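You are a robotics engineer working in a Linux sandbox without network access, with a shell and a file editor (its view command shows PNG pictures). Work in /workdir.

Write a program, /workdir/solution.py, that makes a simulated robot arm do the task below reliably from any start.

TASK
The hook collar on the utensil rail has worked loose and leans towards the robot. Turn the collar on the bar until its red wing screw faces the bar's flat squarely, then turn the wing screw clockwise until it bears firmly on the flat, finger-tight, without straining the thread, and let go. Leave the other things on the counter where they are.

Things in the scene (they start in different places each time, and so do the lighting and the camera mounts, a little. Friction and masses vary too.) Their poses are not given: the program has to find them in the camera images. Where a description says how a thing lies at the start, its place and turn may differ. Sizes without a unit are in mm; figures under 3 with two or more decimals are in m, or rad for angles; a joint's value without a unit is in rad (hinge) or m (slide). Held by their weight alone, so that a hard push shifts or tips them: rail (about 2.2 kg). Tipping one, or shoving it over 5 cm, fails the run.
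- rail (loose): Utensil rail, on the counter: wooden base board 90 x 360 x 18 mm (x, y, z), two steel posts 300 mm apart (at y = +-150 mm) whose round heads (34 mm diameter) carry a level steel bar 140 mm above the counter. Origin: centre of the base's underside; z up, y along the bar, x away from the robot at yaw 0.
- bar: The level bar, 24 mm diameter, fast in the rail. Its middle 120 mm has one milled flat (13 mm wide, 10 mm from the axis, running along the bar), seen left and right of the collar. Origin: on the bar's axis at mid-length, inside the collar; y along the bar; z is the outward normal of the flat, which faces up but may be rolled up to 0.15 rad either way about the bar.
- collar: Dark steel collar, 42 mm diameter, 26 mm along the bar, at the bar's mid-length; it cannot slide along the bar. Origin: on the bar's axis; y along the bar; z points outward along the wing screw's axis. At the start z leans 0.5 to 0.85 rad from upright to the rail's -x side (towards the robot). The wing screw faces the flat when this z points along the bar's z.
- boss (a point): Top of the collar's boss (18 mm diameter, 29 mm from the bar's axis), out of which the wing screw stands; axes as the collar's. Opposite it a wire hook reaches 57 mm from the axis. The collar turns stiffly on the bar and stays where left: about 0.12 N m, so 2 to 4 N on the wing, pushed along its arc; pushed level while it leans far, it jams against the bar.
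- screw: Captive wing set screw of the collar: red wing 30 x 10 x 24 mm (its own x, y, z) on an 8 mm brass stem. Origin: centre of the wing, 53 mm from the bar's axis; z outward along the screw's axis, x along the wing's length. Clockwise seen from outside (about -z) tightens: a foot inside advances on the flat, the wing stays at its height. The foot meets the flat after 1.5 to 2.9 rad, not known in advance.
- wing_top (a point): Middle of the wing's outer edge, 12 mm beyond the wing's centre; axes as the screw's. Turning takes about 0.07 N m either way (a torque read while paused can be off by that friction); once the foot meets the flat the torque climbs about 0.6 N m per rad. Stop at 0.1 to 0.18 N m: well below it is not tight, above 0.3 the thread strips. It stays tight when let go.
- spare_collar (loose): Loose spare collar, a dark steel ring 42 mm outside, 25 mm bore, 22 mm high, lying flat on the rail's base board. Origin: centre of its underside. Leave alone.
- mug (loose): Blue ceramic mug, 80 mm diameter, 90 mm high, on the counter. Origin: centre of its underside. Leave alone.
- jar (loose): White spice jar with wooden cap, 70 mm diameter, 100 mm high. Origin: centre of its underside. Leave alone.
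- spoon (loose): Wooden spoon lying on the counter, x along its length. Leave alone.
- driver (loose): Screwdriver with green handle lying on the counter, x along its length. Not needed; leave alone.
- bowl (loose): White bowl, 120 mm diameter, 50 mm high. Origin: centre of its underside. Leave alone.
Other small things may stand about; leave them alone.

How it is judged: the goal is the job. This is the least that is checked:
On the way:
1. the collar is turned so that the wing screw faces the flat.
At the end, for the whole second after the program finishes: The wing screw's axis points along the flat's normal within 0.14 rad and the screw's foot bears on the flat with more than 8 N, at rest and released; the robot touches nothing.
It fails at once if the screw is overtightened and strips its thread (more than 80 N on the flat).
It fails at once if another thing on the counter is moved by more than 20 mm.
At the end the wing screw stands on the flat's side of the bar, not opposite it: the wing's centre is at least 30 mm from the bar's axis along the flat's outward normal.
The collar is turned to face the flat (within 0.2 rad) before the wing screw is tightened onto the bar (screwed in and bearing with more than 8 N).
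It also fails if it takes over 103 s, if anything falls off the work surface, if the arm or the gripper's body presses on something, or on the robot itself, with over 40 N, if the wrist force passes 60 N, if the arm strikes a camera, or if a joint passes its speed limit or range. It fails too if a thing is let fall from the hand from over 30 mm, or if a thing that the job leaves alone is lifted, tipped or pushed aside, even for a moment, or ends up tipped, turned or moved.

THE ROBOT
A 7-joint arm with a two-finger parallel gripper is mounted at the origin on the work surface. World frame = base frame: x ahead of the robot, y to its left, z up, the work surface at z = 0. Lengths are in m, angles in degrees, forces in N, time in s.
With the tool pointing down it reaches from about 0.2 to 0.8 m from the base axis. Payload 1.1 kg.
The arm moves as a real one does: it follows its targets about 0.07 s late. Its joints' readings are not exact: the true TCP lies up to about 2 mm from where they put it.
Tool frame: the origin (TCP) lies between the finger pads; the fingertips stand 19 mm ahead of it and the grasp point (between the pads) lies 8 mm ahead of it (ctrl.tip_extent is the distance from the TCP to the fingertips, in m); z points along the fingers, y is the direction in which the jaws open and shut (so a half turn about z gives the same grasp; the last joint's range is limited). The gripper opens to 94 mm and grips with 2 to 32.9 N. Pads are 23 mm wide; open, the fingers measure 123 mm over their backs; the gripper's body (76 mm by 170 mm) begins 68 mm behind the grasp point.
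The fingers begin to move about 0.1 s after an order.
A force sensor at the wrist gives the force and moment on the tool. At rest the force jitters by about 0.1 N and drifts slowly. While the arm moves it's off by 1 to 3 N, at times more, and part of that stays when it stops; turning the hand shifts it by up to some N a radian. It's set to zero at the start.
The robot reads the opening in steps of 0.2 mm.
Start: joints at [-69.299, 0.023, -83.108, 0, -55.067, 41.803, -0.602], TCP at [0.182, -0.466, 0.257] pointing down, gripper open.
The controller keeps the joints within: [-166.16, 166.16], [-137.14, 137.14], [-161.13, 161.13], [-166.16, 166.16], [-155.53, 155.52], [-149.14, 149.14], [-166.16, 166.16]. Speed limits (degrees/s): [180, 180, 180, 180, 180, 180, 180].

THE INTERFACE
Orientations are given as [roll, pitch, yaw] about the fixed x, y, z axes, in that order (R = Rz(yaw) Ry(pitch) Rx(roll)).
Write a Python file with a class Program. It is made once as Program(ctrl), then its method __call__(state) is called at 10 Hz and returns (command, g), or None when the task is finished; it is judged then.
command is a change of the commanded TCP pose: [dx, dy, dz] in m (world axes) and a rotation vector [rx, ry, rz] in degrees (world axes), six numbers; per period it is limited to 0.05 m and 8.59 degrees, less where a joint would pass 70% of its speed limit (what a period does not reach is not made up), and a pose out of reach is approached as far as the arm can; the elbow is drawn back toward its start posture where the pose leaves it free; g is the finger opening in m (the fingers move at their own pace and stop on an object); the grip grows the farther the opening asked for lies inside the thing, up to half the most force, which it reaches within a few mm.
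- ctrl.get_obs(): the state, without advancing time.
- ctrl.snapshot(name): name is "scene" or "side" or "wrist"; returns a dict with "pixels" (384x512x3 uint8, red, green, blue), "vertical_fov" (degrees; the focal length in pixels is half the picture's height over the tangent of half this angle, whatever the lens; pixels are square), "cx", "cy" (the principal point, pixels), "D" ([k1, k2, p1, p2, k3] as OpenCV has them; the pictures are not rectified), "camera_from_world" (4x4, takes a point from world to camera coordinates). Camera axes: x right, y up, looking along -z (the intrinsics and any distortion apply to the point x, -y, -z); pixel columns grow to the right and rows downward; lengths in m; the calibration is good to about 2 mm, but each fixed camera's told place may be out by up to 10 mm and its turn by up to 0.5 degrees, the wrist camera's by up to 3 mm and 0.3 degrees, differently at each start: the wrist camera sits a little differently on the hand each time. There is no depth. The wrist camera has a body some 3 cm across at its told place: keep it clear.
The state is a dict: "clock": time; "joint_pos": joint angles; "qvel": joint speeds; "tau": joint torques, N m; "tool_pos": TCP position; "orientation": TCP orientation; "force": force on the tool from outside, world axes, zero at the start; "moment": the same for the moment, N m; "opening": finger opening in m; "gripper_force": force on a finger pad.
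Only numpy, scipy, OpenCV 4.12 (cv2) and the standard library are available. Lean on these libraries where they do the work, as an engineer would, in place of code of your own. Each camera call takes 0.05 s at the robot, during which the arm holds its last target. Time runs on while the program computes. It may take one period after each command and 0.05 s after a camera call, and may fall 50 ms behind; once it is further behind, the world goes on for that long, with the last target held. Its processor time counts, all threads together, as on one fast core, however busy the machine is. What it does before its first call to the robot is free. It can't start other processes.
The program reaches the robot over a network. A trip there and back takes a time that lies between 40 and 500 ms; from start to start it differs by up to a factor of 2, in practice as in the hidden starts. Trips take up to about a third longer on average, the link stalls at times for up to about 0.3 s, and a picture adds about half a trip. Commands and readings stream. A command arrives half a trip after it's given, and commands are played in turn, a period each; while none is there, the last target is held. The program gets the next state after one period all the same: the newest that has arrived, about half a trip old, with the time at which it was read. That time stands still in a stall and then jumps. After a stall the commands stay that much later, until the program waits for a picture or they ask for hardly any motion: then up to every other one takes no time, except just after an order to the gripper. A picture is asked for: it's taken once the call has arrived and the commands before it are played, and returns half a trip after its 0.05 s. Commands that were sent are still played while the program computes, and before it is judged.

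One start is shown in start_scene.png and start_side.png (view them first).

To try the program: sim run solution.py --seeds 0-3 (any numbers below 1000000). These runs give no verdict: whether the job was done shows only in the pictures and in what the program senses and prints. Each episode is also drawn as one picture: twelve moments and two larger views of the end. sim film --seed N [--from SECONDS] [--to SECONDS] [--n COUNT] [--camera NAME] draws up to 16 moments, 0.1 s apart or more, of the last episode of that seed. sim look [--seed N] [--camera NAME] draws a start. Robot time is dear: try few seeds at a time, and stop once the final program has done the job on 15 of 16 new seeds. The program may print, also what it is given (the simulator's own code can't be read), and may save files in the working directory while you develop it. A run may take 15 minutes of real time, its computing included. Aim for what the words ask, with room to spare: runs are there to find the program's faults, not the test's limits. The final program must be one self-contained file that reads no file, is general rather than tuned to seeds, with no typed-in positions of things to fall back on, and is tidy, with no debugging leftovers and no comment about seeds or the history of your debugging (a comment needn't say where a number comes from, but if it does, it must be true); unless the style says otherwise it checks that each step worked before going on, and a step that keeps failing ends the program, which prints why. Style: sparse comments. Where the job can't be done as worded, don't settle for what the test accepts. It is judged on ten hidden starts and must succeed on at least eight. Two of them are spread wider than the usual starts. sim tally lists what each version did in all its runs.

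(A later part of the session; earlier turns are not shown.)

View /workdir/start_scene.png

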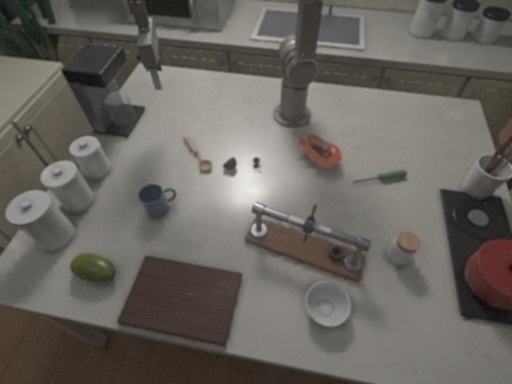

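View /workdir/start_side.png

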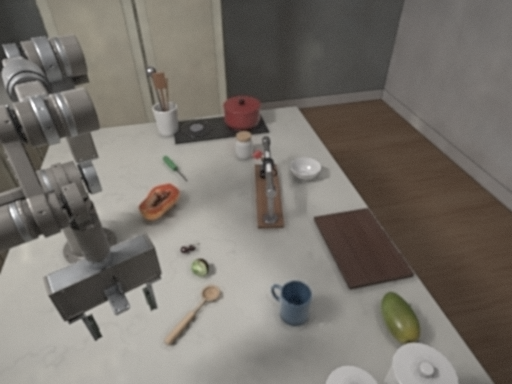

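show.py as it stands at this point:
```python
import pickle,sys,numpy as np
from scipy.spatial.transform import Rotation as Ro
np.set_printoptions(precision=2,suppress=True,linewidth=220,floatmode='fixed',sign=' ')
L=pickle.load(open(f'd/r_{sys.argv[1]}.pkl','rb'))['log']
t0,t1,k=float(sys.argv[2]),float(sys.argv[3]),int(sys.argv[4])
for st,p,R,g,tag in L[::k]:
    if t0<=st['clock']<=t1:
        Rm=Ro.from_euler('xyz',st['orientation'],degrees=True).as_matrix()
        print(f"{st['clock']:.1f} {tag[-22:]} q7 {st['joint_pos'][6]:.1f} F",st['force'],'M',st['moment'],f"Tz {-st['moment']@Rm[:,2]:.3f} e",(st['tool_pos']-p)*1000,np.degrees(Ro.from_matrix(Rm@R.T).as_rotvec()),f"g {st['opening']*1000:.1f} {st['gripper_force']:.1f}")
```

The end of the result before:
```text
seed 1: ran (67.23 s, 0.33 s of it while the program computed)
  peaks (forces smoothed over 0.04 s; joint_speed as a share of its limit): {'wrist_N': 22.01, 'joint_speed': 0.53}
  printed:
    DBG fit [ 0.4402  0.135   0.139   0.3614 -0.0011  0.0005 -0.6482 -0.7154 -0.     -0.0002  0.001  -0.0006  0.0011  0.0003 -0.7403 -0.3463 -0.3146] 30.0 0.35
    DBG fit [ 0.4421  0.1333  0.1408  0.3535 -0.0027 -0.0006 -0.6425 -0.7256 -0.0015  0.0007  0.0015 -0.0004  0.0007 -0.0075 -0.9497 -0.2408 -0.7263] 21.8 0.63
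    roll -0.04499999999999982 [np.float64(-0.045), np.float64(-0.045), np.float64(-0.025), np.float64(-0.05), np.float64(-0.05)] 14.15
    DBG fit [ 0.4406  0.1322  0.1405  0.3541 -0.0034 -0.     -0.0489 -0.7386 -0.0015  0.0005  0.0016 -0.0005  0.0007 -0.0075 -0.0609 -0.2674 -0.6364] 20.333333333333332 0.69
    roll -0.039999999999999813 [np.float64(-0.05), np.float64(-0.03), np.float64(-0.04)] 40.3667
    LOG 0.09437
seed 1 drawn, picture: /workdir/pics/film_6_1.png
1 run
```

```bash
cd /workdir; ls d; f=$(ls -t d/r_* | head -1 | sed 's/d\/r_//;s/.pkl//'); python3 show.py $f 17 35 2; python3 show.py $f 43 66 2
```

View /workdir/pics/film_6_1.png

```text
r_0.09437.pkl
s0_0.pkl
s0_1.pkl
s1_0.450_0.115.pkl
s1_0.555_-0.110.pkl
s1_0.610_-0.010.pkl
17.2 approach q7 8.7 F [ 0.17  0.47  0.11] M [-0.22  0.06 -0.00] Tz -0.002 e [ 0.07 -0.31  0.73] [-0.04 -0.11 -0.03] g 45.9 0.0
17.4 approach q7 8.7 F [ 0.34  0.47 -0.05] M [-0.21  0.07 -0.01] Tz -0.012 e [ 0.20 -0.51  1.15] [-0.07 -0.19 -0.06] g 45.9 0.0
17.6 approach q7 8.7 F [ 0.06  0.70  0.04] M [-0.22  0.08 -0.01] Tz -0.008 e [ 0.16 -0.50  0.72] [-0.07 -0.13 -0.06] g 45.9 0.0
17.8 zero q7 8.7 F [ 0.24  0.88  0.02] M [-0.22  0.08 -0.01] Tz -0.010 e [ 0.15 -0.09  0.50] [ 0.01 -0.08 -0.06] g 45.9 0.0
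18.0 zero q7 8.7 F [ 0.43  0.99  0.10] M [-0.22  0.07 -0.01] Tz -0.011 e [ 0.32 -0.10  0.50] [ 0.00 -0.11 -0.08] g 45.9 0.0
18.2 zero q7 8.7 F [ 0.33  0.83  0.02] M [-0.22  0.07 -0.00] Tz -0.004 e [ 0.32 -0.11  0.51] [ 0.00 -0.11 -0.07] g 45.9 0.0
18.4 close q7 8.7 F [ 0.45  0.75  0.20] M [-0.21  0.07 -0.02] Tz -0.015 e [-0.06 -0.01  0.41] [ 0.01 -0.07 -0.05] g 45.9 0.0
18.6 close q7 8.7 F [ 0.21  0.82  0.07] M [-0.22  0.07 -0.02] Tz -0.015 e [-0.29  0.01  0.36] [ 0.01 -0.04 -0.04] g 33.5 0.0
18.8 close q7 8.7 F [-0.38 -2.50 -0.46] M [-0.74  0.25 -0.02] Tz -0.032 e [-0.37 -0.09  0.29] [-0.00 -0.02 -0.04] g 9.9 16.4
19.0 close q7 8.7 F [-0.15 -2.78 -0.24] M [-0.74  0.21 -0.06] Tz -0.048 e [-0.37 -0.07  0.28] [-0.00 -0.03 -0.04] g 9.9 16.4
19.2 close q7 8.7 F [-0.47 -3.43  1.56] M [-0.69  0.19 -0.03] Tz -0.026 e [-0.38 -0.05  0.26] [-0.00 -0.03 -0.05] g 9.9 16.4
19.4 close q7 8.7 F [-0.84 -3.78  0.94] M [-0.80  0.26 -0.03] Tz -0.034 e [-0.38 -0.06  0.27] [ 0.00  0.02 -0.03] g 9.9 16.4
19.6 close q7 8.7 F [-0.76 -3.62  0.18] M [-0.84  0.29 -0.03] Tz -0.042 e [-0.37 -0.05  0.28] [-0.00  0.02 -0.03] g 9.9 16.4
19.8 close q7 8.7 F [-0.71 -3.48 -0.86] M [-0.86  0.31 -0.04] Tz -0.057 e [-0.35 -0.07  0.31] [-0.00  0.01 -0.01] g 9.9 16.4
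20.0 close q7 8.7 F [-1.20 -3.08 -1.04] M [-0.86  0.42  0.01] Tz -0.051 e [-0.31 -0.07  0.34] [-0.01  0.00 -0.01] g 9.9 16.4
20.2 close q7 8.7 F [-1.28 -2.96 -1.68] M [-0.87  0.44  0.02] Tz -0.052 e [-0.29 -0.06  0.35] [-0.00 -0.00 -0.01] g 9.9 16.4
20.4 probe01 q7 8.7 F [-0.88 -3.04 -2.55] M [-0.91  0.42 -0.01] Tz -0.062 e [-0.76 -0.22  0.36] [-0.01 -0.01 -0.01] g 9.9 16.4
20.6 probe01 q7 8.7 F [-0.26 -1.82 -5.90] M [-0.94  0.43 -0.02] Tz -0.074 e [-0.68 -0.22  0.47] [-0.01 -0.02 -0.01] g 9.9 16.4
20.8 probe01 q7 8.7 F [-0.68 -1.70 -5.52] M [-0.92  0.52  0.00] Tz -0.089 e [-0.63 -0.23  0.50] [-0.01 -0.01 -0.01] g 9.9 16.4
21.0 probe0-1 q7 8.7 F [-2.55 -1.74 -4.73] M [-0.89  0.87  0.15] Tz -0.093 e [ 0.41  0.12  0.53] [-0.00  0.01 -0.00] g 9.9 16.4
21.2 probe0-1 q7 8.7 F [-2.71 -1.65 -4.81] M [-0.87  0.89  0.15] Tz -0.104 e [ 0.42  0.13  0.55] [-0.00  0.01 -0.00] g 9.9 16.4
21.4 probe0-1 q7 8.7 F [-2.34 -0.41 -4.42] M [-0.61  0.85  0.16] Tz -0.102 e [ 0.43  0.08  0.55] [-0.01  0.01 -0.00] g 9.9 16.4
21.6 probe0-1 q7 8.7 F [-2.59 -0.51 -4.35] M [-0.62  0.85  0.16] Tz -0.103 e [ 0.42  0.09  0.55] [-0.01  0.00  0.02] g 9.9 16.4
21.8 probe00 q7 8.7 F [-2.30 -0.65 -3.68] M [-0.62  0.79  0.15] Tz -0.094 e [-0.06 -0.07  0.54] [-0.01 -0.01  0.03] g 9.9 16.5
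22.0 probe00 q7 8.7 F [-2.28 -0.63 -3.69] M [-0.61  0.80  0.15] Tz -0.100 e [-0.07 -0.07  0.53] [-0.02 -0.01  0.02] g 9.9 16.4
22.2 probe00 q7 8.7 F [ -1.02   1.20 -10.10] M [-0.76  0.78  0.11] Tz -0.109 e [ 0.01 -0.08  0.67] [-0.02 -0.05  0.01] g 9.9 16.5
22.4 probe11 q7 8.7 F [ -0.06   1.80 -11.69] M [-0.77  0.66  0.06] Tz -0.110 e [ 0.26 -0.56  0.79] [-0.02 -0.08  0.01] g 9.9 16.5
22.6 probe11 q7 8.7 F [  0.26   2.50 -12.90] M [-0.78  0.68  0.04] Tz -0.136 e [ 0.34 -0.60  0.86] [-0.03 -0.11  0.00] g 9.9 16.5
22.8 probe11 q7 8.7 F [  0.73   2.26 -13.42] M [-0.90  0.58  0.00] Tz -0.115 e [ 0.47 -1.02  0.97] [-0.10 -0.16 -0.03] g 9.9 16.4
23.0 probe11 q7 8.7 F [  0.86   2.34 -12.81] M [-0.88  0.53 -0.00] Tz -0.102 e [ 0.50 -0.99  1.02] [-0.09 -0.15 -0.06] g 9.9 16.5
23.2 probe1-1 q7 8.7 F [  0.95   2.28 -12.74] M [-0.88  0.54  0.02] Tz -0.086 e [ 0.15 -0.07  1.00] [-0.09 -0.15 -0.07] g 9.9 16.5
23.4 probe1-1 q7 8.7 F [  0.92   2.26 -12.79] M [-0.88  0.54 -0.00] Tz -0.101 e [ 0.16 -0.07  1.00] [-0.09 -0.14 -0.07] g 9.9 16.5
23.6 probe1-1 q7 8.7 F [  0.74   2.38 -12.82] M [-0.88  0.54 -0.02] Tz -0.119 e [ 0.16 -0.07  1.01] [-0.10 -0.17 -0.02] g 9.9 16.5
23.8 probe10 q7 8.6 F [  0.57   2.45 -12.13] M [-0.81  0.58  0.05] Tz -0.082 e [ 0.41 -1.17  0.99] [-0.10 -0.17 -0.05] g 9.9 16.5
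24.0 probe10 q7 8.6 F [  0.92   2.39 -12.31] M [-0.81  0.54  0.04] Tz -0.070 e [ 0.40 -1.32  1.01] [-0.10 -0.16 -0.06] g 9.9 16.4
24.2 probe10 q7 8.6 F [  0.88   2.45 -12.12] M [-0.81  0.53  0.05] Tz -0.064 e [ 0.39 -1.31  1.00] [-0.10 -0.16 -0.06] g 9.9 16.4
24.4 probe10 q7 8.6 F [  1.00   2.53 -12.26] M [-0.80  0.53  0.05] Tz -0.065 e [ 0.40 -1.32  1.01] [-0.10 -0.16 -0.06] g 9.9 16.4
24.6 probe21 q7 8.6 F [ 0.83  1.95 -9.85] M [-0.73  0.47  0.06] Tz -0.040 e [ 0.40 -1.31  0.48] [-0.10 -0.15 -0.09] g 9.9 16.5
24.8 probe21 q7 8.7 F [  1.64   0.99 -10.03] M [-0.94  0.34 -0.01] Tz -0.025 e [ 0.39 -1.26  0.49] [-0.08 -0.13 -0.12] g 9.9 16.5
25.0 probe21 q7 8.7 F [  2.37   1.18 -10.49] M [-0.95  0.22 -0.05] Tz -0.022 e [ 0.37 -1.27  0.49] [-0.08 -0.12 -0.13] g 9.9 16.5
25.2 probe2-1 q7 8.7 F [  2.11   0.02 -10.77] M [-1.19  0.26 -0.07] Tz -0.027 e [ 0.36 -1.22  1.48] [-0.07 -0.12 -0.14] g 9.9 16.5
25.4 probe2-1 q7 8.7 F [  1.99   0.24 -10.68] M [-1.14  0.26 -0.07] Tz -0.029 e [ 0.26 -1.21  1.49] [-0.07 -0.10 -0.14] g 9.9 16.5
25.6 probe2-1 q7 8.7 F [  1.54  -0.37 -11.06] M [-1.28  0.34 -0.06] Tz -0.035 e [ 0.22 -1.14  1.48] [-0.06 -0.09 -0.13] g 9.9 16.5
25.8 probe2-1 q7 8.7 F [  1.60  -0.32 -10.99] M [-1.28  0.34 -0.06] Tz -0.036 e [ 0.23 -1.14  1.49] [-0.06 -0.09 -0.13] g 9.9 16.5
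26.0 probe20 q7 8.7 F [  1.44  -1.43 -10.39] M [-1.42  0.34 -0.08] Tz -0.038 e [ 0.24 -1.10  0.99] [-0.05 -0.09 -0.14] g 9.9 16.5
26.2 probe20 q7 8.7 F [ 1.04 -1.37 -9.85] M [-1.33  0.39 -0.08] Tz -0.064 e [ 0.15 -0.81  0.97] [-0.00 -0.08 -0.14] g 9.9 16.5
26.4 probe20 q7 8.7 F [ 1.19 -1.92 -9.96] M [-1.42  0.36 -0.16] Tz -0.119 e [ 0.03 -0.36  0.98] [-0.01 -0.08 -0.08] g 9.9 16.5
26.6 arc q7 8.7 F [ 0.78 -2.24 -9.60] M [-1.40  0.44 -0.15] Tz -0.140 e [-0.47 -0.32  0.65] [ 0.19 -0.62 -0.05] g 9.9 16.5
26.8 arc q7 8.7 F [-0.44 -4.70  1.37] M [-1.08  0.39 -0.13] Tz -0.144 e [-1.30 -0.25 -0.12] [ 0.60 -1.68 -0.01] g 9.9 16.4
27.0 arc q7 9.6 F [ 0.89  0.54 -4.96] M [-0.70 -0.01 -0.12] Tz -0.039 e [-1.50  1.67 -0.38] [ 0.88 -1.63 -0.02] g 9.9 16.4
27.2 arc q7 10.6 F [ 0.57  3.46 -5.78] M [-0.19  0.07 -0.04] Tz -0.048 e [-1.33  1.36 -0.25] [ 0.76 -1.49  0.03] g 9.9 16.4
27.4 arc q7 11.4 F [-0.46  3.49 -5.98] M [-0.17  0.23  0.09] Tz 0.015 e [-1.15  0.08 -0.19] [ 0.61 -1.54  0.02] g 9.9 16.4
27.6 arc q7 12.3 F [ 0.42  3.71 -6.99] M [-0.18  0.09  0.07] Tz 0.046 e [-1.08 -0.58 -0.14] [ 0.51 -1.50 -0.01] g 9.9 16.4
27.8 arc q7 13.1 F [ 0.41  3.54 -7.53] M [-0.23  0.04  0.05] Tz 0.037 e [-1.12 -0.86 -0.13] [ 0.50 -1.54 -0.03] g 9.9 16.4
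28.0 arc q7 13.9 F [ 0.78  3.67 -8.39] M [-0.27 -0.03  0.03] Tz 0.037 e [-1.13 -0.98 -0.11] [ 0.49 -1.54 -0.04] g 9.9 16.4
28.2 arc q7 14.7 F [ 1.19  3.53 -9.08] M [-0.35 -0.10  0.01] Tz 0.039 e [-1.12 -1.02 -0.08] [ 0.48 -1.54 -0.04] g 9.9 16.4
28.4 arc q7 15.5 F [ 1.67  2.52 -9.80] M [-0.40 -0.17 -0.01] Tz 0.033 e [-1.13 -1.06 -0.06] [ 0.47 -1.54 -0.04] g 9.9 16.4
28.6 arc q7 16.2 F [  1.47   2.40 -10.23] M [-0.46 -0.23 -0.02] Tz 0.040 e [-1.10 -1.06 -0.03] [ 0.45 -1.50 -0.04] g 9.9 16.4
28.8 arc q7 16.9 F [  1.82   2.65 -10.81] M [-0.53 -0.32 -0.03] Tz 0.037 e [-1.15 -1.10 -0.03] [ 0.47 -1.54 -0.04] g 9.9 16.4
29.0 arc q7 17.6 F [  1.82   2.34 -12.16] M [-0.61 -0.40 -0.05] Tz 0.022 e [-1.18 -1.10 -0.01] [ 0.47 -1.54 -0.04] g 9.9 16.4
29.2 arc q7 18.3 F [  1.98   2.67 -12.67] M [-0.68 -0.49 -0.07] Tz 0.014 e [-1.18 -1.12  0.01] [ 0.46 -1.54 -0.04] g 9.9 16.4
29.4 arc q7 19.0 F [  1.66   2.40 -13.09] M [-0.75 -0.56 -0.06] Tz 0.020 e [-1.18 -1.12  0.04] [ 0.44 -1.49 -0.04] g 9.9 16.4
29.6 arc q7 19.6 F [  2.41   1.62 -14.03] M [-0.83 -0.61 -0.06] Tz 0.006 e [-1.25 -1.14  0.06] [ 0.46 -1.53 -0.04] g 9.9 16.4
29.8 arc q7 20.2 F [  1.41   1.20 -14.82] M [-0.91 -0.69 -0.05] Tz 0.010 e [-1.28 -1.14  0.07] [ 0.46 -1.53 -0.03] g 9.9 16.5
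30.0 arc q7 20.9 F [  2.11   1.24 -15.41] M [-0.97 -0.76 -0.05] Tz -0.003 e [-1.32 -1.15  0.09] [ 0.46 -1.52 -0.03] g 9.9 16.5
30.2 arc q7 21.5 F [  1.34   0.84 -16.46] M [-1.04 -0.81 -0.05] Tz -0.021 e [-1.37 -1.13  0.12] [ 0.46 -1.52 -0.03] g 9.9 16.5
30.4 arc q7 22.1 F [  1.86   0.90 -17.13] M [-1.09 -0.88 -0.04] Tz -0.027 e [-1.40 -1.12  0.13] [ 0.46 -1.51 -0.03] g 9.9 16.5
30.6 arc q7 22.7 F [  1.97   0.66 -18.34] M [-1.13 -0.94 -0.04] Tz -0.047 e [-1.39 -1.05  0.17] [ 0.45 -1.46 -0.02] g 9.9 16.5
30.8 arc q7 23.2 F [  0.45   0.86 -19.34] M [-1.17 -1.01 -0.02] Tz -0.050 e [-1.44 -1.07  0.18] [ 0.47 -1.51 -0.02] g 9.9 16.5
31.0 arc q7 23.8 F [  1.35   0.30 -20.41] M [-1.20 -1.07  0.00] Tz -0.048 e [-1.47 -1.02  0.19] [ 0.47 -1.51 -0.01] g 9.9 16.5
31.2 arc q7 24.3 F [  0.65   0.68 -20.88] M [-1.19 -1.20  0.00] Tz -0.041 e [-1.32 -0.94  0.24] [ 0.46 -1.48 -0.02] g 9.9 16.5
31.4 arc q7 24.9 F [  0.77   0.61 -21.07] M [-1.15 -1.34 -0.03] Tz -0.055 e [-1.12 -0.84  0.39] [ 0.48 -1.52 -0.02] g 9.9 16.5
31.6 arc q7 25.4 F [  0.68   0.62 -21.46] M [-1.11 -1.40 -0.02] Tz -0.051 e [-1.14 -0.85  0.56] [ 0.50 -1.57 -0.01] g 9.9 16.4
31.8 arc q7 25.9 F [  0.63   0.60 -21.72] M [-1.09 -1.51 -0.03] Tz -0.059 e [-1.04 -0.85  0.66] [ 0.48 -1.54 -0.01] g 9.9 16.4
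32.0 arc q7 26.4 F [  0.52   1.33 -21.84] M [-1.05 -1.60 -0.03] Tz -0.055 e [-1.06 -0.86  0.71] [ 0.50 -1.59 -0.01] g 9.9 16.5
32.2 arc q7 26.9 F [  0.65   0.75 -21.61] M [-1.02 -1.69 -0.02] Tz -0.040 e [-1.05 -0.86  0.75] [ 0.50 -1.59 -0.01] g 9.9 16.4
32.4 arc q7 27.4 F [  0.66   1.16 -21.77] M [-0.99 -1.80 -0.02] Tz -0.035 e [-1.06 -0.87  0.77] [ 0.50 -1.59 -0.01] g 9.9 16.4
32.6 arc q7 27.9 F [  0.68   0.69 -21.86] M [-0.95 -1.90 -0.02] Tz -0.027 e [-0.45 -0.65  0.80] [ 0.28 -1.01 -0.01] g 9.9 16.4
32.8 arc q7 28.3 F [  0.05   0.47 -19.89] M [-0.97 -1.81  0.01] Tz -0.052 e [ 0.44 -0.31  0.77] [-0.03 -0.12  0.00] g 9.9 16.4
33.0 arc q7 28.3 F [  0.32   0.54 -20.64] M [-0.96 -1.87 -0.01] Tz -0.054 e [ 0.38 -0.33  0.75] [-0.05 -0.09  0.00] g 9.9 16.4
33.2 arc q7 28.3 F [  0.30   0.54 -20.65] M [-0.95 -1.86 -0.01] Tz -0.053 e [ 0.38 -0.33  0.73] [-0.05 -0.08  0.00] g 9.9 16.4
33.4 open q7 28.3 F [  0.25   0.54 -20.70] M [-0.95 -1.87 -0.01] Tz -0.051 e [ 0.39 -0.32  0.74] [-0.05 -0.09  0.00] g 9.9 16.4
33.6 open q7 28.3 F [  0.35   0.82 -21.19] M [-0.95 -1.95 -0.02] Tz -0.048 e [ 0.38 -0.32  0.74] [-0.05 -0.08  0.01] g 9.9 16.4
33.8 open q7 28.3 F [ 0.55  0.64 -0.43] M [-0.11 -0.24 -0.01] Tz -0.014 e [-1.77 -0.60  2.82] [-0.06  0.36  0.15] g 40.6 0.0
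34.0 open q7 28.3 F [ 0.69  0.47 -0.56] M [-0.12 -0.24 -0.01] Tz -0.015 e [-1.77 -0.60  2.81] [-0.06  0.36  0.15] g 45.9 0.0
34.2 open q7 28.3 F [ 0.61  0.50 -0.78] M [-0.12 -0.24 -0.02] Tz -0.021 e [-1.15 -0.50  2.54] [-0.05  0.23  0.12] g 45.9 0.0
34.4 open q7 28.3 F [ 0.41  0.19 -0.12] M [-0.11 -0.23 -0.01] Tz -0.015 e [-1.81  0.70 -2.53] [-0.03 -0.05  0.05] g 45.9 0.0
34.6 open q7 28.3 F [ 0.69  0.49 -0.22] M [-0.12 -0.27 -0.02] Tz -0.016 e [-12.48   5.85 -26.58] [-0.02 -0.18  0.03] g 45.9 0.0
34.8 open q7 28.4 F [-0.02 -0.54 -0.73] M [-0.10 -0.24 -0.01] Tz -0.005 e [-12.48   8.20 -22.01] [-0.02 -0.47  0.41] g 45.9 0.0
35.0 open q7 28.5 F [ 0.83  0.16  0.89] M [-0.11 -0.22 -0.01] Tz -0.013 e [ 5.40  3.88 -0.30] [ 0.09  0.57 -2.64] g 45.9 0.0
43.1 approach2 q7 -142.1 F [-2.88  1.39 -0.02] M [-0.02  0.01 -0.01] Tz -0.010 e [-0.35 -0.63 11.51] [ 0.04  0.07  0.00] g 45.9 0.0
43.3 approach2 q7 -142.1 F [-1.49  1.07 -0.13] M [-0.03  0.03 -0.01] Tz -0.009 e [-0.16 -0.50  1.38] [ 0.03  0.14  0.00] g 45.9 0.0
43.5 approach2 q7 -142.1 F [-1.08  0.96  0.01] M [-0.00  0.02  0.01] Tz 0.006 e [ 0.07 -0.42  0.64] [ 0.04  0.11  0.00] g 45.9 0.0
43.7 approach2 q7 -142.1 F [-1.00  0.83 -0.16] M [-0.02  0.03  0.00] Tz 0.002 e [ 0.09 -0.51  0.80] [ 0.05  0.14  0.01] g 45.9 0.0
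43.9 approach2 q7 -142.1 F [-0.93  0.82  0.12] M [-0.02  0.02 -0.00] Tz -0.001 e [ 0.15 -0.83  1.28] [ 0.07  0.22  0.01] g 45.9 0.0
44.1 approach2 q7 -142.1 F [-1.16  0.94  0.03] M [-0.01  0.01  0.01] Tz 0.009 e [ 0.21 -0.03  0.61] [ 0.09  0.15  0.10] g 45.9 0.0
44.3 zero2 q7 -142.0 F [-1.19  0.88 -0.05] M [-0.03  0.01  0.00] Tz 0.002 e [-0.10  0.16  0.18] [ 0.09  0.19  0.08] g 45.9 0.0
44.5 zero2 q7 -142.0 F [-1.00  1.04  0.02] M [-0.02  0.01 -0.00] Tz 0.000 e [-0.11  0.15  0.17] [ 0.09  0.19  0.04] g 45.9 0.0
44.7 zero2 q7 -141.9 F [-0.99  0.89 -0.05] M [-0.01  0.02  0.00] Tz 0.003 e [-0.11  0.15  0.17] [ 0.09  0.19  0.03] g 45.9 0.0
44.9 close2 q7 -141.9 F [-1.18  0.90 -0.26] M [-0.01  0.02 -0.01] Tz -0.010 e [-0.10  0.16  0.19] [ 0.09  0.19  0.02] g 45.9 0.0
45.1 close2 q7 -141.9 F [-1.05  0.89 -0.05] M [-0.02  0.03 -0.00] Tz -0.000 e [-0.11  0.15  0.17] [ 0.09  0.19  0.02] g 45.7 0.0
45.3 close2 q7 -141.9 F [-1.14  0.86 -0.12] M [ 0.00  0.01 -0.00] Tz -0.003 e [-0.11  0.15  0.18] [ 0.09  0.19  0.02] g 13.9 0.0
45.5 close2 q7 -141.9 F [-1.56  0.89  0.09] M [ 0.04  0.11  0.06] Tz 0.056 e [-0.10  0.08  0.17] [ 0.08  0.19  0.03] g 9.9 16.4
45.7 close2 q7 -141.9 F [-0.94  1.10 -2.72] M [ 0.07  0.03  0.06] Tz 0.060 e [-0.13  0.08  0.20] [ 0.09  0.14  0.03] g 9.9 16.4
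45.9 close2 q7 -141.9 F [-0.74  1.78 -3.62] M [ 0.17  0.02  0.07] Tz 0.064 e [-0.13  0.05  0.21] [ 0.09  0.14  0.03] g 9.9 16.4
46.1 close2 q7 -141.9 F [-0.95  2.72 -4.46] M [ 0.31  0.04  0.08] Tz 0.062 e [-0.11  0.03  0.23] [ 0.08  0.13  0.03] g 9.9 16.4
46.3 close2 q7 -141.9 F [-0.92  2.73 -5.18] M [ 0.32  0.01  0.08] Tz 0.065 e [-0.12  0.01  0.23] [ 0.08  0.13  0.03] g 9.9 16.4
46.5 close2 q7 -141.9 F [-1.01  3.97 -5.85] M [ 0.55  0.06  0.09] Tz 0.062 e [-0.10 -0.02  0.25] [ 0.08  0.12  0.03] g 9.9 16.4
46.7 close2 q7 -141.9 F [-0.76  3.79 -6.40] M [ 0.55  0.03  0.09] Tz 0.066 e [-0.10 -0.01  0.26] [ 0.08  0.12  0.03] g 9.9 16.4
46.9 twist q7 -141.9 F [-0.76  4.00 -6.88] M [ 0.56  0.02  0.10] Tz 0.075 e [-0.10 -0.01  0.26] [-0.03  0.09  2.30] g 9.9 16.4
47.1 twist q7 -140.9 F [-1.80  3.95 -7.24] M [ 0.53  0.21  0.10] Tz 0.069 e [-0.05 -0.48  0.26] [-0.26  0.03  5.88] g 9.9 16.4
47.3 twist q7 -136.5 F [-1.89  3.76 -6.62] M [ 0.57  0.19  0.11] Tz 0.082 e [-0.05 -0.47  0.28] [-0.26  0.02  6.02] g 9.9 16.4
47.5 twist q7 -132.1 F [-0.96  3.72 -6.92] M [ 0.51  0.17  0.10] Tz 0.073 e [-0.05 -0.50  0.25] [-0.26  0.02  6.21] g 9.9 16.4
47.7 twist q7 -127.5 F [-1.38  4.23 -6.79] M [ 0.52  0.14  0.10] Tz 0.072 e [-0.02 -0.48  0.29] [-0.25  0.01  6.21] g 9.9 16.4
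47.9 twist q7 -122.9 F [-1.02  4.16 -7.11] M [ 0.56  0.11  0.11] Tz 0.081 e [-0.02 -0.48  0.27] [-0.24  0.00  6.21] g 9.9 16.4
48.1 twist q7 -118.1 F [-0.68  3.84 -7.20] M [ 0.60  0.08  0.10] Tz 0.071 e [-0.01 -0.47  0.29] [-0.23 -0.01  6.02] g 9.9 16.4
48.3 twist q7 -113.8 F [-0.83  3.54 -7.06] M [ 0.49  0.07  0.09] Tz 0.070 e [-0.01 -0.49  0.27] [-0.23 -0.01  6.21] g 9.9 16.4
48.5 twist q7 -109.0 F [-0.24  3.70 -7.13] M [ 0.53  0.04  0.09] Tz 0.066 e [ 0.01 -0.49  0.28] [-0.22 -0.02  6.02] g 9.9 16.4
48.7 twist q7 -104.6 F [-0.62  4.03 -7.64] M [ 0.56  0.01  0.08] Tz 0.054 e [ 0.02 -0.48  0.28] [-0.22 -0.04  6.21] g 9.9 16.4
48.9 twist q7 -100.0 F [ 0.05  4.64 -7.38] M [ 0.58 -0.03  0.09] Tz 0.064 e [ 0.03 -0.47  0.27] [-0.21 -0.04  6.20] g 9.9 16.4
49.1 twist q7 -95.4 F [ 0.39  3.13 -7.34] M [ 0.48 -0.03  0.10] Tz 0.074 e [ 0.02 -0.50  0.28] [-0.21 -0.05  6.20] g 9.9 16.4
49.3 twist q7 -90.6 F [ 0.02  3.65 -7.79] M [ 0.50 -0.08  0.09] Tz 0.068 e [ 0.04 -0.48  0.28] [-0.20 -0.06  6.01] g 9.9 16.4
49.5 twist q7 -86.2 F [ 0.59  3.58 -7.67] M [ 0.52 -0.12  0.08] Tz 0.062 e [ 0.06 -0.47  0.29] [-0.21 -0.07  6.20] g 9.9 16.4
49.7 twist q7 -81.7 F [ 0.64  3.14 -7.73] M [ 0.53 -0.17  0.09] Tz 0.071 e [ 0.08 -0.47  0.30] [-0.20 -0.09  6.20] g 9.9 16.4
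49.9 twist q7 -77.1 F [-0.16  4.07 -7.60] M [ 0.51 -0.05  0.09] Tz 0.063 e [ 0.09 -0.47  0.28] [-0.20 -0.10  6.20] g 9.9 16.4
50.1 twist q7 -72.3 F [ 0.29  3.74 -7.96] M [ 0.50 -0.11  0.08] Tz 0.061 e [ 0.13 -0.47  0.30] [-0.19 -0.11  6.01] g 9.9 16.4
50.3 twist q7 -67.7 F [ 0.51  4.21 -8.15] M [ 0.50 -0.16  0.08] Tz 0.055 e [ 0.14 -0.46  0.31] [-0.06 -0.08  3.15] g 9.9 16.4
50.5 twist q7 -65.2 F [ 0.91  3.82 -7.61] M [ 0.49 -0.18  0.07] Tz 0.044 e [ 0.14 -0.47  0.30] [-0.02 -0.07  2.32] g 9.9 16.4
50.7 twist q7 -63.4 F [ 0.60  3.38 -7.91] M [ 0.50 -0.14  0.07] Tz 0.043 e [ 0.03 -0.64  0.29] [-0.04 -0.05  2.24] g 9.9 16.4
50.9 twist q7 -61.7 F [ 1.27  3.85 -7.68] M [ 0.46 -0.15  0.07] Tz 0.050 e [-0.03 -0.75  0.30] [-0.07 -0.04  2.31] g 9.9 16.4
51.1 twist q7 -59.9 F [ 0.85  4.14 -8.12] M [ 0.46 -0.18  0.07] Tz 0.047 e [-0.04 -0.74  0.29] [-0.06 -0.04  2.24] g 9.9 16.4
51.3 twist q7 -58.3 F [ 0.78  3.97 -8.33] M [ 0.46 -0.20  0.06] Tz 0.043 e [-0.02 -0.75  0.29] [-0.07 -0.04  2.31] g 9.9 16.4
51.5 twist q7 -56.5 F [ 1.35  3.09 -8.36] M [ 0.46 -0.22  0.07] Tz 0.052 e [-0.00 -0.75  0.32] [-0.06 -0.05  2.24] g 9.9 16.4
51.7 twist q7 -54.8 F [ 1.03  3.86 -8.39] M [ 0.47 -0.23  0.07] Tz 0.053 e [-0.01 -0.74  0.31] [-0.06 -0.05  2.24] g 9.9 16.4
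51.9 twist q7 -53.1 F [ 1.18  3.57 -8.21] M [ 0.45 -0.23  0.07] Tz 0.054 e [-0.01 -0.75  0.29] [-0.07 -0.06  2.31] g 9.9 16.4
52.1 twist q7 -51.4 F [ 1.22  3.40 -8.45] M [ 0.44 -0.26  0.08] Tz 0.059 e [-0.00 -0.75  0.31] [-0.07 -0.06  2.31] g 9.9 16.4
52.3 twist q7 -49.7 F [ 1.45  3.32 -8.39] M [ 0.43 -0.28  0.08] Tz 0.062 e [ 0.00 -0.75  0.30] [-0.07 -0.07  2.31] g 9.9 16.4
52.5 twist q7 -48.0 F [  1.37   2.22 -10.52] M [ 0.20 -0.23  0.06] Tz 0.049 e [-0.15 -0.84  0.34] [-0.09 -0.03  2.31] g 9.9 16.4
52.7 twist q7 -46.3 F [  0.87   2.43 -10.82] M [ 0.19 -0.24  0.06] Tz 0.052 e [-0.15 -0.84  0.34] [-0.09 -0.04  2.31] g 9.9 16.4
52.9 twist q7 -44.5 F [  0.94   2.22 -13.53] M [ 0.13 -0.18  0.05] Tz 0.045 e [-0.16 -0.85  0.39] [-0.09 -0.04  2.31] g 9.9 16.4
53.1 twist q7 -42.8 F [  0.81   2.22 -13.86] M [ 0.11 -0.17  0.05] Tz 0.050 e [-0.16 -0.85  0.39] [-0.10 -0.04  2.31] g 9.9 16.4
53.3 twist q7 -41.1 F [ -0.29   1.43 -15.57] M [ 0.06  0.07  0.06] Tz 0.056 e [-0.20 -0.87  0.41] [-0.10 -0.03  2.31] g 9.9 16.4
53.5 twist q7 -39.3 F [  0.00   1.98 -15.72] M [ 0.04  0.05  0.06] Tz 0.060 e [-0.20 -0.87  0.40] [-0.10 -0.03  2.24] g 9.9 16.4
53.7 twist q7 -37.7 F [  0.47   1.18 -18.39] M [-0.09 -0.02  0.07] Tz 0.074 e [-0.29 -0.81  0.47] [-0.10 -0.02  2.31] g 9.9 16.4
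53.9 twist q7 -35.9 F [ -0.19   1.13 -16.26] M [-0.01  0.12  0.09] Tz 0.091 e [-0.67 -0.46  0.44] [-0.04  0.03  2.24] g 9.9 16.4
54.1 twist q7 -34.1 F [ -0.25   1.18 -19.26] M [-0.03  0.12  0.08] Tz 0.075 e [-0.65 -0.44  0.48] [-0.04  0.03  2.24] g 9.9 16.4
54.3 twist q7 -32.5 F [ -0.18   1.69 -19.24] M [-0.07  0.11  0.07] Tz 0.074 e [-0.63 -0.46  0.49] [-0.05  0.02  2.32] g 9.9 16.4
54.5 twist q7 -30.7 F [ -0.16   1.52 -19.36] M [-0.09  0.11  0.05] Tz 0.057 e [-0.64 -0.47  0.48] [-0.05  0.02  2.24] g 9.9 16.4
54.7 twist q7 -29.1 F [  0.01   1.21 -19.09] M [-0.13  0.15  0.05] Tz 0.052 e [-0.63 -0.46  0.49] [-0.05  0.02  2.31] g 9.9 16.4
54.9 twist q7 -27.3 F [  0.00   1.37 -19.68] M [-0.15  0.10  0.04] Tz 0.042 e [-0.46 -0.41  0.47] [-0.04 -0.02  2.24] g 9.9 16.4
55.1 twist q7 -25.6 F [ -0.09   1.77 -19.22] M [-0.19  0.10  0.04] Tz 0.047 e [-0.47 -0.41  0.47] [-0.05 -0.02  2.31] g 9.9 16.4
55.3 twist q7 -23.9 F [  0.53   1.82 -21.57] M [-0.23  0.16  0.02] Tz 0.024 e [-0.39 -0.38  0.60] [-0.05 -0.03  2.31] g 9.9 16.4
55.5 twist q7 -22.1 F [  0.56   1.47 -22.07] M [-0.27  0.14  0.03] Tz 0.041 e [-0.39 -0.40  0.59] [-0.05 -0.03  2.24] g 9.9 16.4
55.7 twist q7 -20.5 F [ -0.03   1.45 -21.90] M [-0.30  0.15  0.02] Tz 0.027 e [-0.38 -0.39  0.60] [-0.05 -0.04  2.32] g 9.9 16.4
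55.9 twist q7 -18.8 F [  0.46   1.96 -22.00] M [-0.29  0.09 -0.00] Tz 0.009 e [ 0.06 -0.25  0.70] [-0.04 -0.11  2.31] g 9.9 16.5
56.1 twist q7 -17.0 F [  0.42   1.71 -21.64] M [-0.33  0.19  0.02] Tz 0.033 e [ 0.08 -0.27  0.70] [-0.04 -0.11  2.31] g 9.9 16.5
56.3 twist q7 -15.3 F [  0.21   1.56 -21.58] M [-0.33  0.18 -0.00] Tz 0.008 e [ 0.09 -0.26  0.71] [-0.05 -0.12  2.30] g 9.9 16.5
56.5 twist q7 -13.5 F [  0.63   1.16 -22.02] M [-0.34  0.11  0.00] Tz 0.015 e [ 0.10 -0.26  0.71] [-0.04 -0.12  2.23] g 9.9 16.5
56.7 twist q7 -11.8 F [  0.47   1.51 -21.42] M [-0.38  0.18  0.00] Tz 0.020 e [ 0.07 -0.28  0.70] [-0.05 -0.12  2.23] g 9.9 16.5
56.9 twist q7 -10.1 F [  0.19   1.34 -20.94] M [-0.39  0.18  0.01] Tz 0.021 e [ 0.08 -0.27  0.71] [-0.05 -0.12  2.23] g 9.9 16.5
57.1 twist q7 -8.4 F [  0.64   1.24 -21.31] M [-0.37  0.13 -0.00] Tz 0.013 e [ 0.09 -0.27  0.72] [-0.06 -0.13  2.30] g 10.1 16.5
57.3 twist q7 -6.7 F [  0.51   1.91 -21.88] M [-0.41  0.19  0.01] Tz 0.029 e [ 0.09 -0.28  0.70] [-0.06 -0.12  2.31] g 10.1 16.5
57.5 twist q7 -4.9 F [  0.38   1.92 -21.14] M [-0.40  0.18  0.00] Tz 0.018 e [ 0.08 -0.29  0.71] [-0.06 -0.12  2.24] g 10.1 16.5
57.7 twist q7 -3.2 F [  1.01   1.91 -20.93] M [-0.42  0.20  0.02] Tz 0.037 e [ 0.43 -0.18  1.22] [-0.05 -0.18  2.24] g 10.1 16.5
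57.9 twist q7 -1.6 F [  0.45   1.77 -21.12] M [-0.42  0.24 -0.00] Tz 0.015 e [ 0.46 -0.16  1.25] [-0.06 -0.19  2.30] g 10.1 16.5
58.1 twist q7 0.2 F [  0.40   1.20 -20.76] M [-0.41  0.16 -0.00] Tz 0.014 e [ 0.48 -0.16  1.26] [-0.06 -0.19  2.30] g 10.1 16.6
58.3 twist q7 1.9 F [  0.35   1.75 -21.86] M [-0.43  0.31  0.02] Tz 0.036 e [ 0.40 -0.19  1.22] [-0.07 -0.18  2.31] g 10.1 16.5
58.5 twist q7 3.7 F [  0.78   1.44 -21.46] M [-0.42  0.16  0.01] Tz 0.028 e [ 0.48 -0.18  1.25] [-0.06 -0.19  2.23] g 10.1 16.6
58.7 twist q7 5.3 F [  1.03   0.87 -21.08] M [-0.43  0.27  0.03] Tz 0.047 e [ 0.43 -0.18  1.23] [-0.07 -0.18  2.31] g 10.1 16.6
58.9 twist q7 7.0 F [  0.76   1.37 -21.51] M [-0.45  0.23  0.03] Tz 0.045 e [ 0.45 -0.17  1.25] [-0.07 -0.19  2.31] g 10.1 16.6
59.1 twist q7 8.8 F [  0.72   0.98 -21.47] M [-0.43  0.22  0.01] Tz 0.032 e [ 0.45 -0.17  1.24] [-0.07 -0.19  2.24] g 10.1 16.6
59.3 twist q7 10.5 F [  0.40   1.09 -21.17] M [-0.40  0.28  0.02] Tz 0.038 e [ 0.43 -0.17  1.24] [-0.08 -0.19  2.31] g 10.1 16.6
59.5 twist q7 12.2 F [  0.99   0.95 -21.35] M [-0.44  0.23  0.01] Tz 0.027 e [ 0.44 -0.17  1.23] [-0.08 -0.19  2.30] g 10.1 16.6
59.7 twist q7 13.9 F [  0.36   1.44 -21.12] M [-0.42  0.31  0.03] Tz 0.042 e [ 0.43 -0.18  1.25] [-0.09 -0.19  2.31] g 10.1 16.6
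59.9 twist q7 15.6 F [  1.16   0.45 -21.72] M [-0.46  0.23  0.01] Tz 0.031 e [ 0.46 -0.17  1.26] [-0.09 -0.19  2.30] g 10.3 16.6
60.1 twist q7 17.3 F [  0.09   0.93 -21.64] M [-0.42  0.30  0.04] Tz 0.057 e [ 0.43 -0.18  1.24] [-0.10 -0.19  2.32] g 10.3 16.6
60.3 twist q7 19.1 F [  0.80   0.61 -21.54] M [-0.44  0.27  0.04] Tz 0.055 e [ 0.43 -0.17  1.24] [-0.10 -0.19  2.31] g 10.3 16.6
60.5 twist q7 20.8 F [  0.08   0.37 -21.53] M [-0.43  0.29  0.02] Tz 0.041 e [ 0.45 -0.17  1.25] [-0.10 -0.19  2.24] g 10.3 16.7
60.7 twist q7 22.6 F [  0.39   0.99 -20.98] M [-0.42  0.34  0.04] Tz 0.051 e [ 0.42 -0.19  1.24] [-0.10 -0.18  2.24] g 10.3 16.7
60.9 twist q7 24.3 F [  0.87   0.98 -21.28] M [-0.44  0.30  0.03] Tz 0.045 e [ 0.43 -0.19  1.23] [-0.11 -0.19  2.23] g 10.3 16.7
61.1 twist q7 25.9 F [  0.15   0.99 -20.72] M [-0.38  0.35  0.03] Tz 0.044 e [ 0.42 -0.17  1.24] [-0.11 -0.19  2.31] g 10.3 16.6
61.3 twist q7 27.7 F [  0.81   0.13 -21.35] M [-0.42  0.34  0.02] Tz 0.039 e [ 0.43 -0.18  1.24] [-0.12 -0.19  2.30] g 10.3 16.7
61.5 twist q7 29.4 F [  0.25   0.24 -21.18] M [-0.42  0.33  0.04] Tz 0.051 e [ 0.43 -0.18  1.24] [-0.12 -0.19  2.31] g 10.3 16.7
61.7 twist q7 31.1 F [  1.08   0.31 -20.36] M [-0.44  0.27  0.04] Tz 0.059 e [ 0.11 -0.28  0.79] [-0.14 -0.14  2.32] g 10.3 16.7
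61.9 twist q7 32.8 F [  0.66   1.08 -19.82] M [-0.41  0.30  0.05] Tz 0.069 e [ 0.06 -0.28  0.71] [-0.14 -0.13  2.32] g 10.3 16.7
62.1 twist q7 34.5 F [  1.18   0.31 -20.15] M [-0.43  0.29  0.02] Tz 0.040 e [ 0.07 -0.28  0.73] [-0.14 -0.13  2.31] g 10.3 16.8
62.3 twist q7 36.3 F [  0.97   0.86 -20.19] M [-0.42  0.30  0.05] Tz 0.062 e [ 0.07 -0.29  0.71] [-0.15 -0.13  2.24] g 10.3 16.8
62.5 twist q7 38.0 F [  0.81   0.49 -19.98] M [-0.42  0.31  0.05] Tz 0.061 e [ 0.07 -0.28  0.72] [-0.15 -0.13  2.32] g 10.3 16.8
62.7 twist q7 39.8 F [  0.94  -0.03 -20.36] M [-0.42  0.31  0.04] Tz 0.058 e [ 0.07 -0.28  0.72] [-0.15 -0.12  2.24] g 10.3 16.8
62.9 pause q7 41.4 F [  1.11   0.36 -20.01] M [-0.43  0.31  0.04] Tz 0.056 e [ 0.07 -0.28  0.72] [-0.07 -0.10  0.59] g 10.3 16.8
63.1 pause q7 42.0 F [  0.98   0.26 -20.02] M [-0.43  0.38 -0.01] Tz 0.004 e [ 0.05 -0.29  0.73] [-0.05 -0.09 -0.01] g 10.3 16.8
63.3 pause q7 42.0 F [  0.91   0.21 -20.05] M [-0.42  0.37 -0.02] Tz -0.004 e [ 0.05 -0.28  0.72] [-0.05 -0.09 -0.01] g 10.3 16.8
63.5 pause q7 42.0 F [  0.97   0.25 -20.19] M [-0.42  0.36 -0.01] Tz 0.001 e [ 0.06 -0.29  0.72] [-0.05 -0.09 -0.02] g 10.3 16.8
63.7 pause q7 42.0 F [  0.90   0.21 -20.08] M [-0.41  0.36 -0.01] Tz 0.002 e [ 0.06 -0.29  0.73] [-0.05 -0.09 -0.01] g 10.3 16.8
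63.9 pause q7 42.0 F [  0.97   0.37 -20.10] M [-0.43  0.37 -0.02] Tz -0.006 e [ 0.06 -0.28  0.72] [-0.05 -0.09 -0.01] g 10.3 16.8
64.1 pause q7 42.0 F [  1.02   0.23 -20.03] M [-0.42  0.37 -0.01] Tz 0.007 e [ 0.04 -0.29  0.71] [-0.05 -0.09 -0.02] g 10.3 16.8
64.3 open2 q7 42.0 F [  0.92   0.84 -19.05] M [-0.29  0.36 -0.02] Tz -0.010 e [ 0.16 -0.50  0.76] [-0.08 -0.11 -0.01] g 10.3 16.8
64.5 open2 q7 42.0 F [  1.01   0.76 -18.96] M [-0.29  0.35 -0.00] Tz 0.006 e [ 0.16 -0.50  0.77] [-0.08 -0.11 -0.01] g 10.3 16.8
64.7 open2 q7 42.0 F [ 0.62  0.74  0.27] M [-0.00  0.03 -0.02] Tz -0.016 e [ 1.22 -0.21  3.41] [ 0.02 -0.46 -0.02] g 40.0 0.0
64.9 open2 q7 42.0 F [ 0.43  0.66  0.01] M [-0.01  0.03 -0.02] Tz -0.015 e [ 1.23 -0.21  3.47] [ 0.02 -0.47 -0.02] g 45.9 0.0
65.1 open2 q7 42.0 F [ 0.53  0.62 -0.04] M [-0.01  0.02 -0.02] Tz -0.015 e [ 1.23 -0.21  3.47] [ 0.02 -0.47 -0.02] g 45.9 0.0
65.3 open2 q7 42.0 F [ 0.55  0.81  0.17] M [-0.01  0.03 -0.01] Tz -0.009 e [ 1.45 -0.13 -1.74] [ 0.02 -0.46 -0.02] g 45.9 0.0
65.5 open2 q7 42.0 F [ 0.62  1.22 -0.93] M [ 0.01  0.01 -0.02] Tz -0.020 e [  3.21   0.41 -28.05] [ 0.04 -0.54 -0.02] g 45.9 0.0
65.7 open2 q7 42.0 F [ 0.82  1.16  0.94] M [-0.01  0.03 -0.01] Tz -0.013 e [  2.65   0.29 -25.05] [-0.00 -0.37 -0.02] g 45.9 0.0
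```

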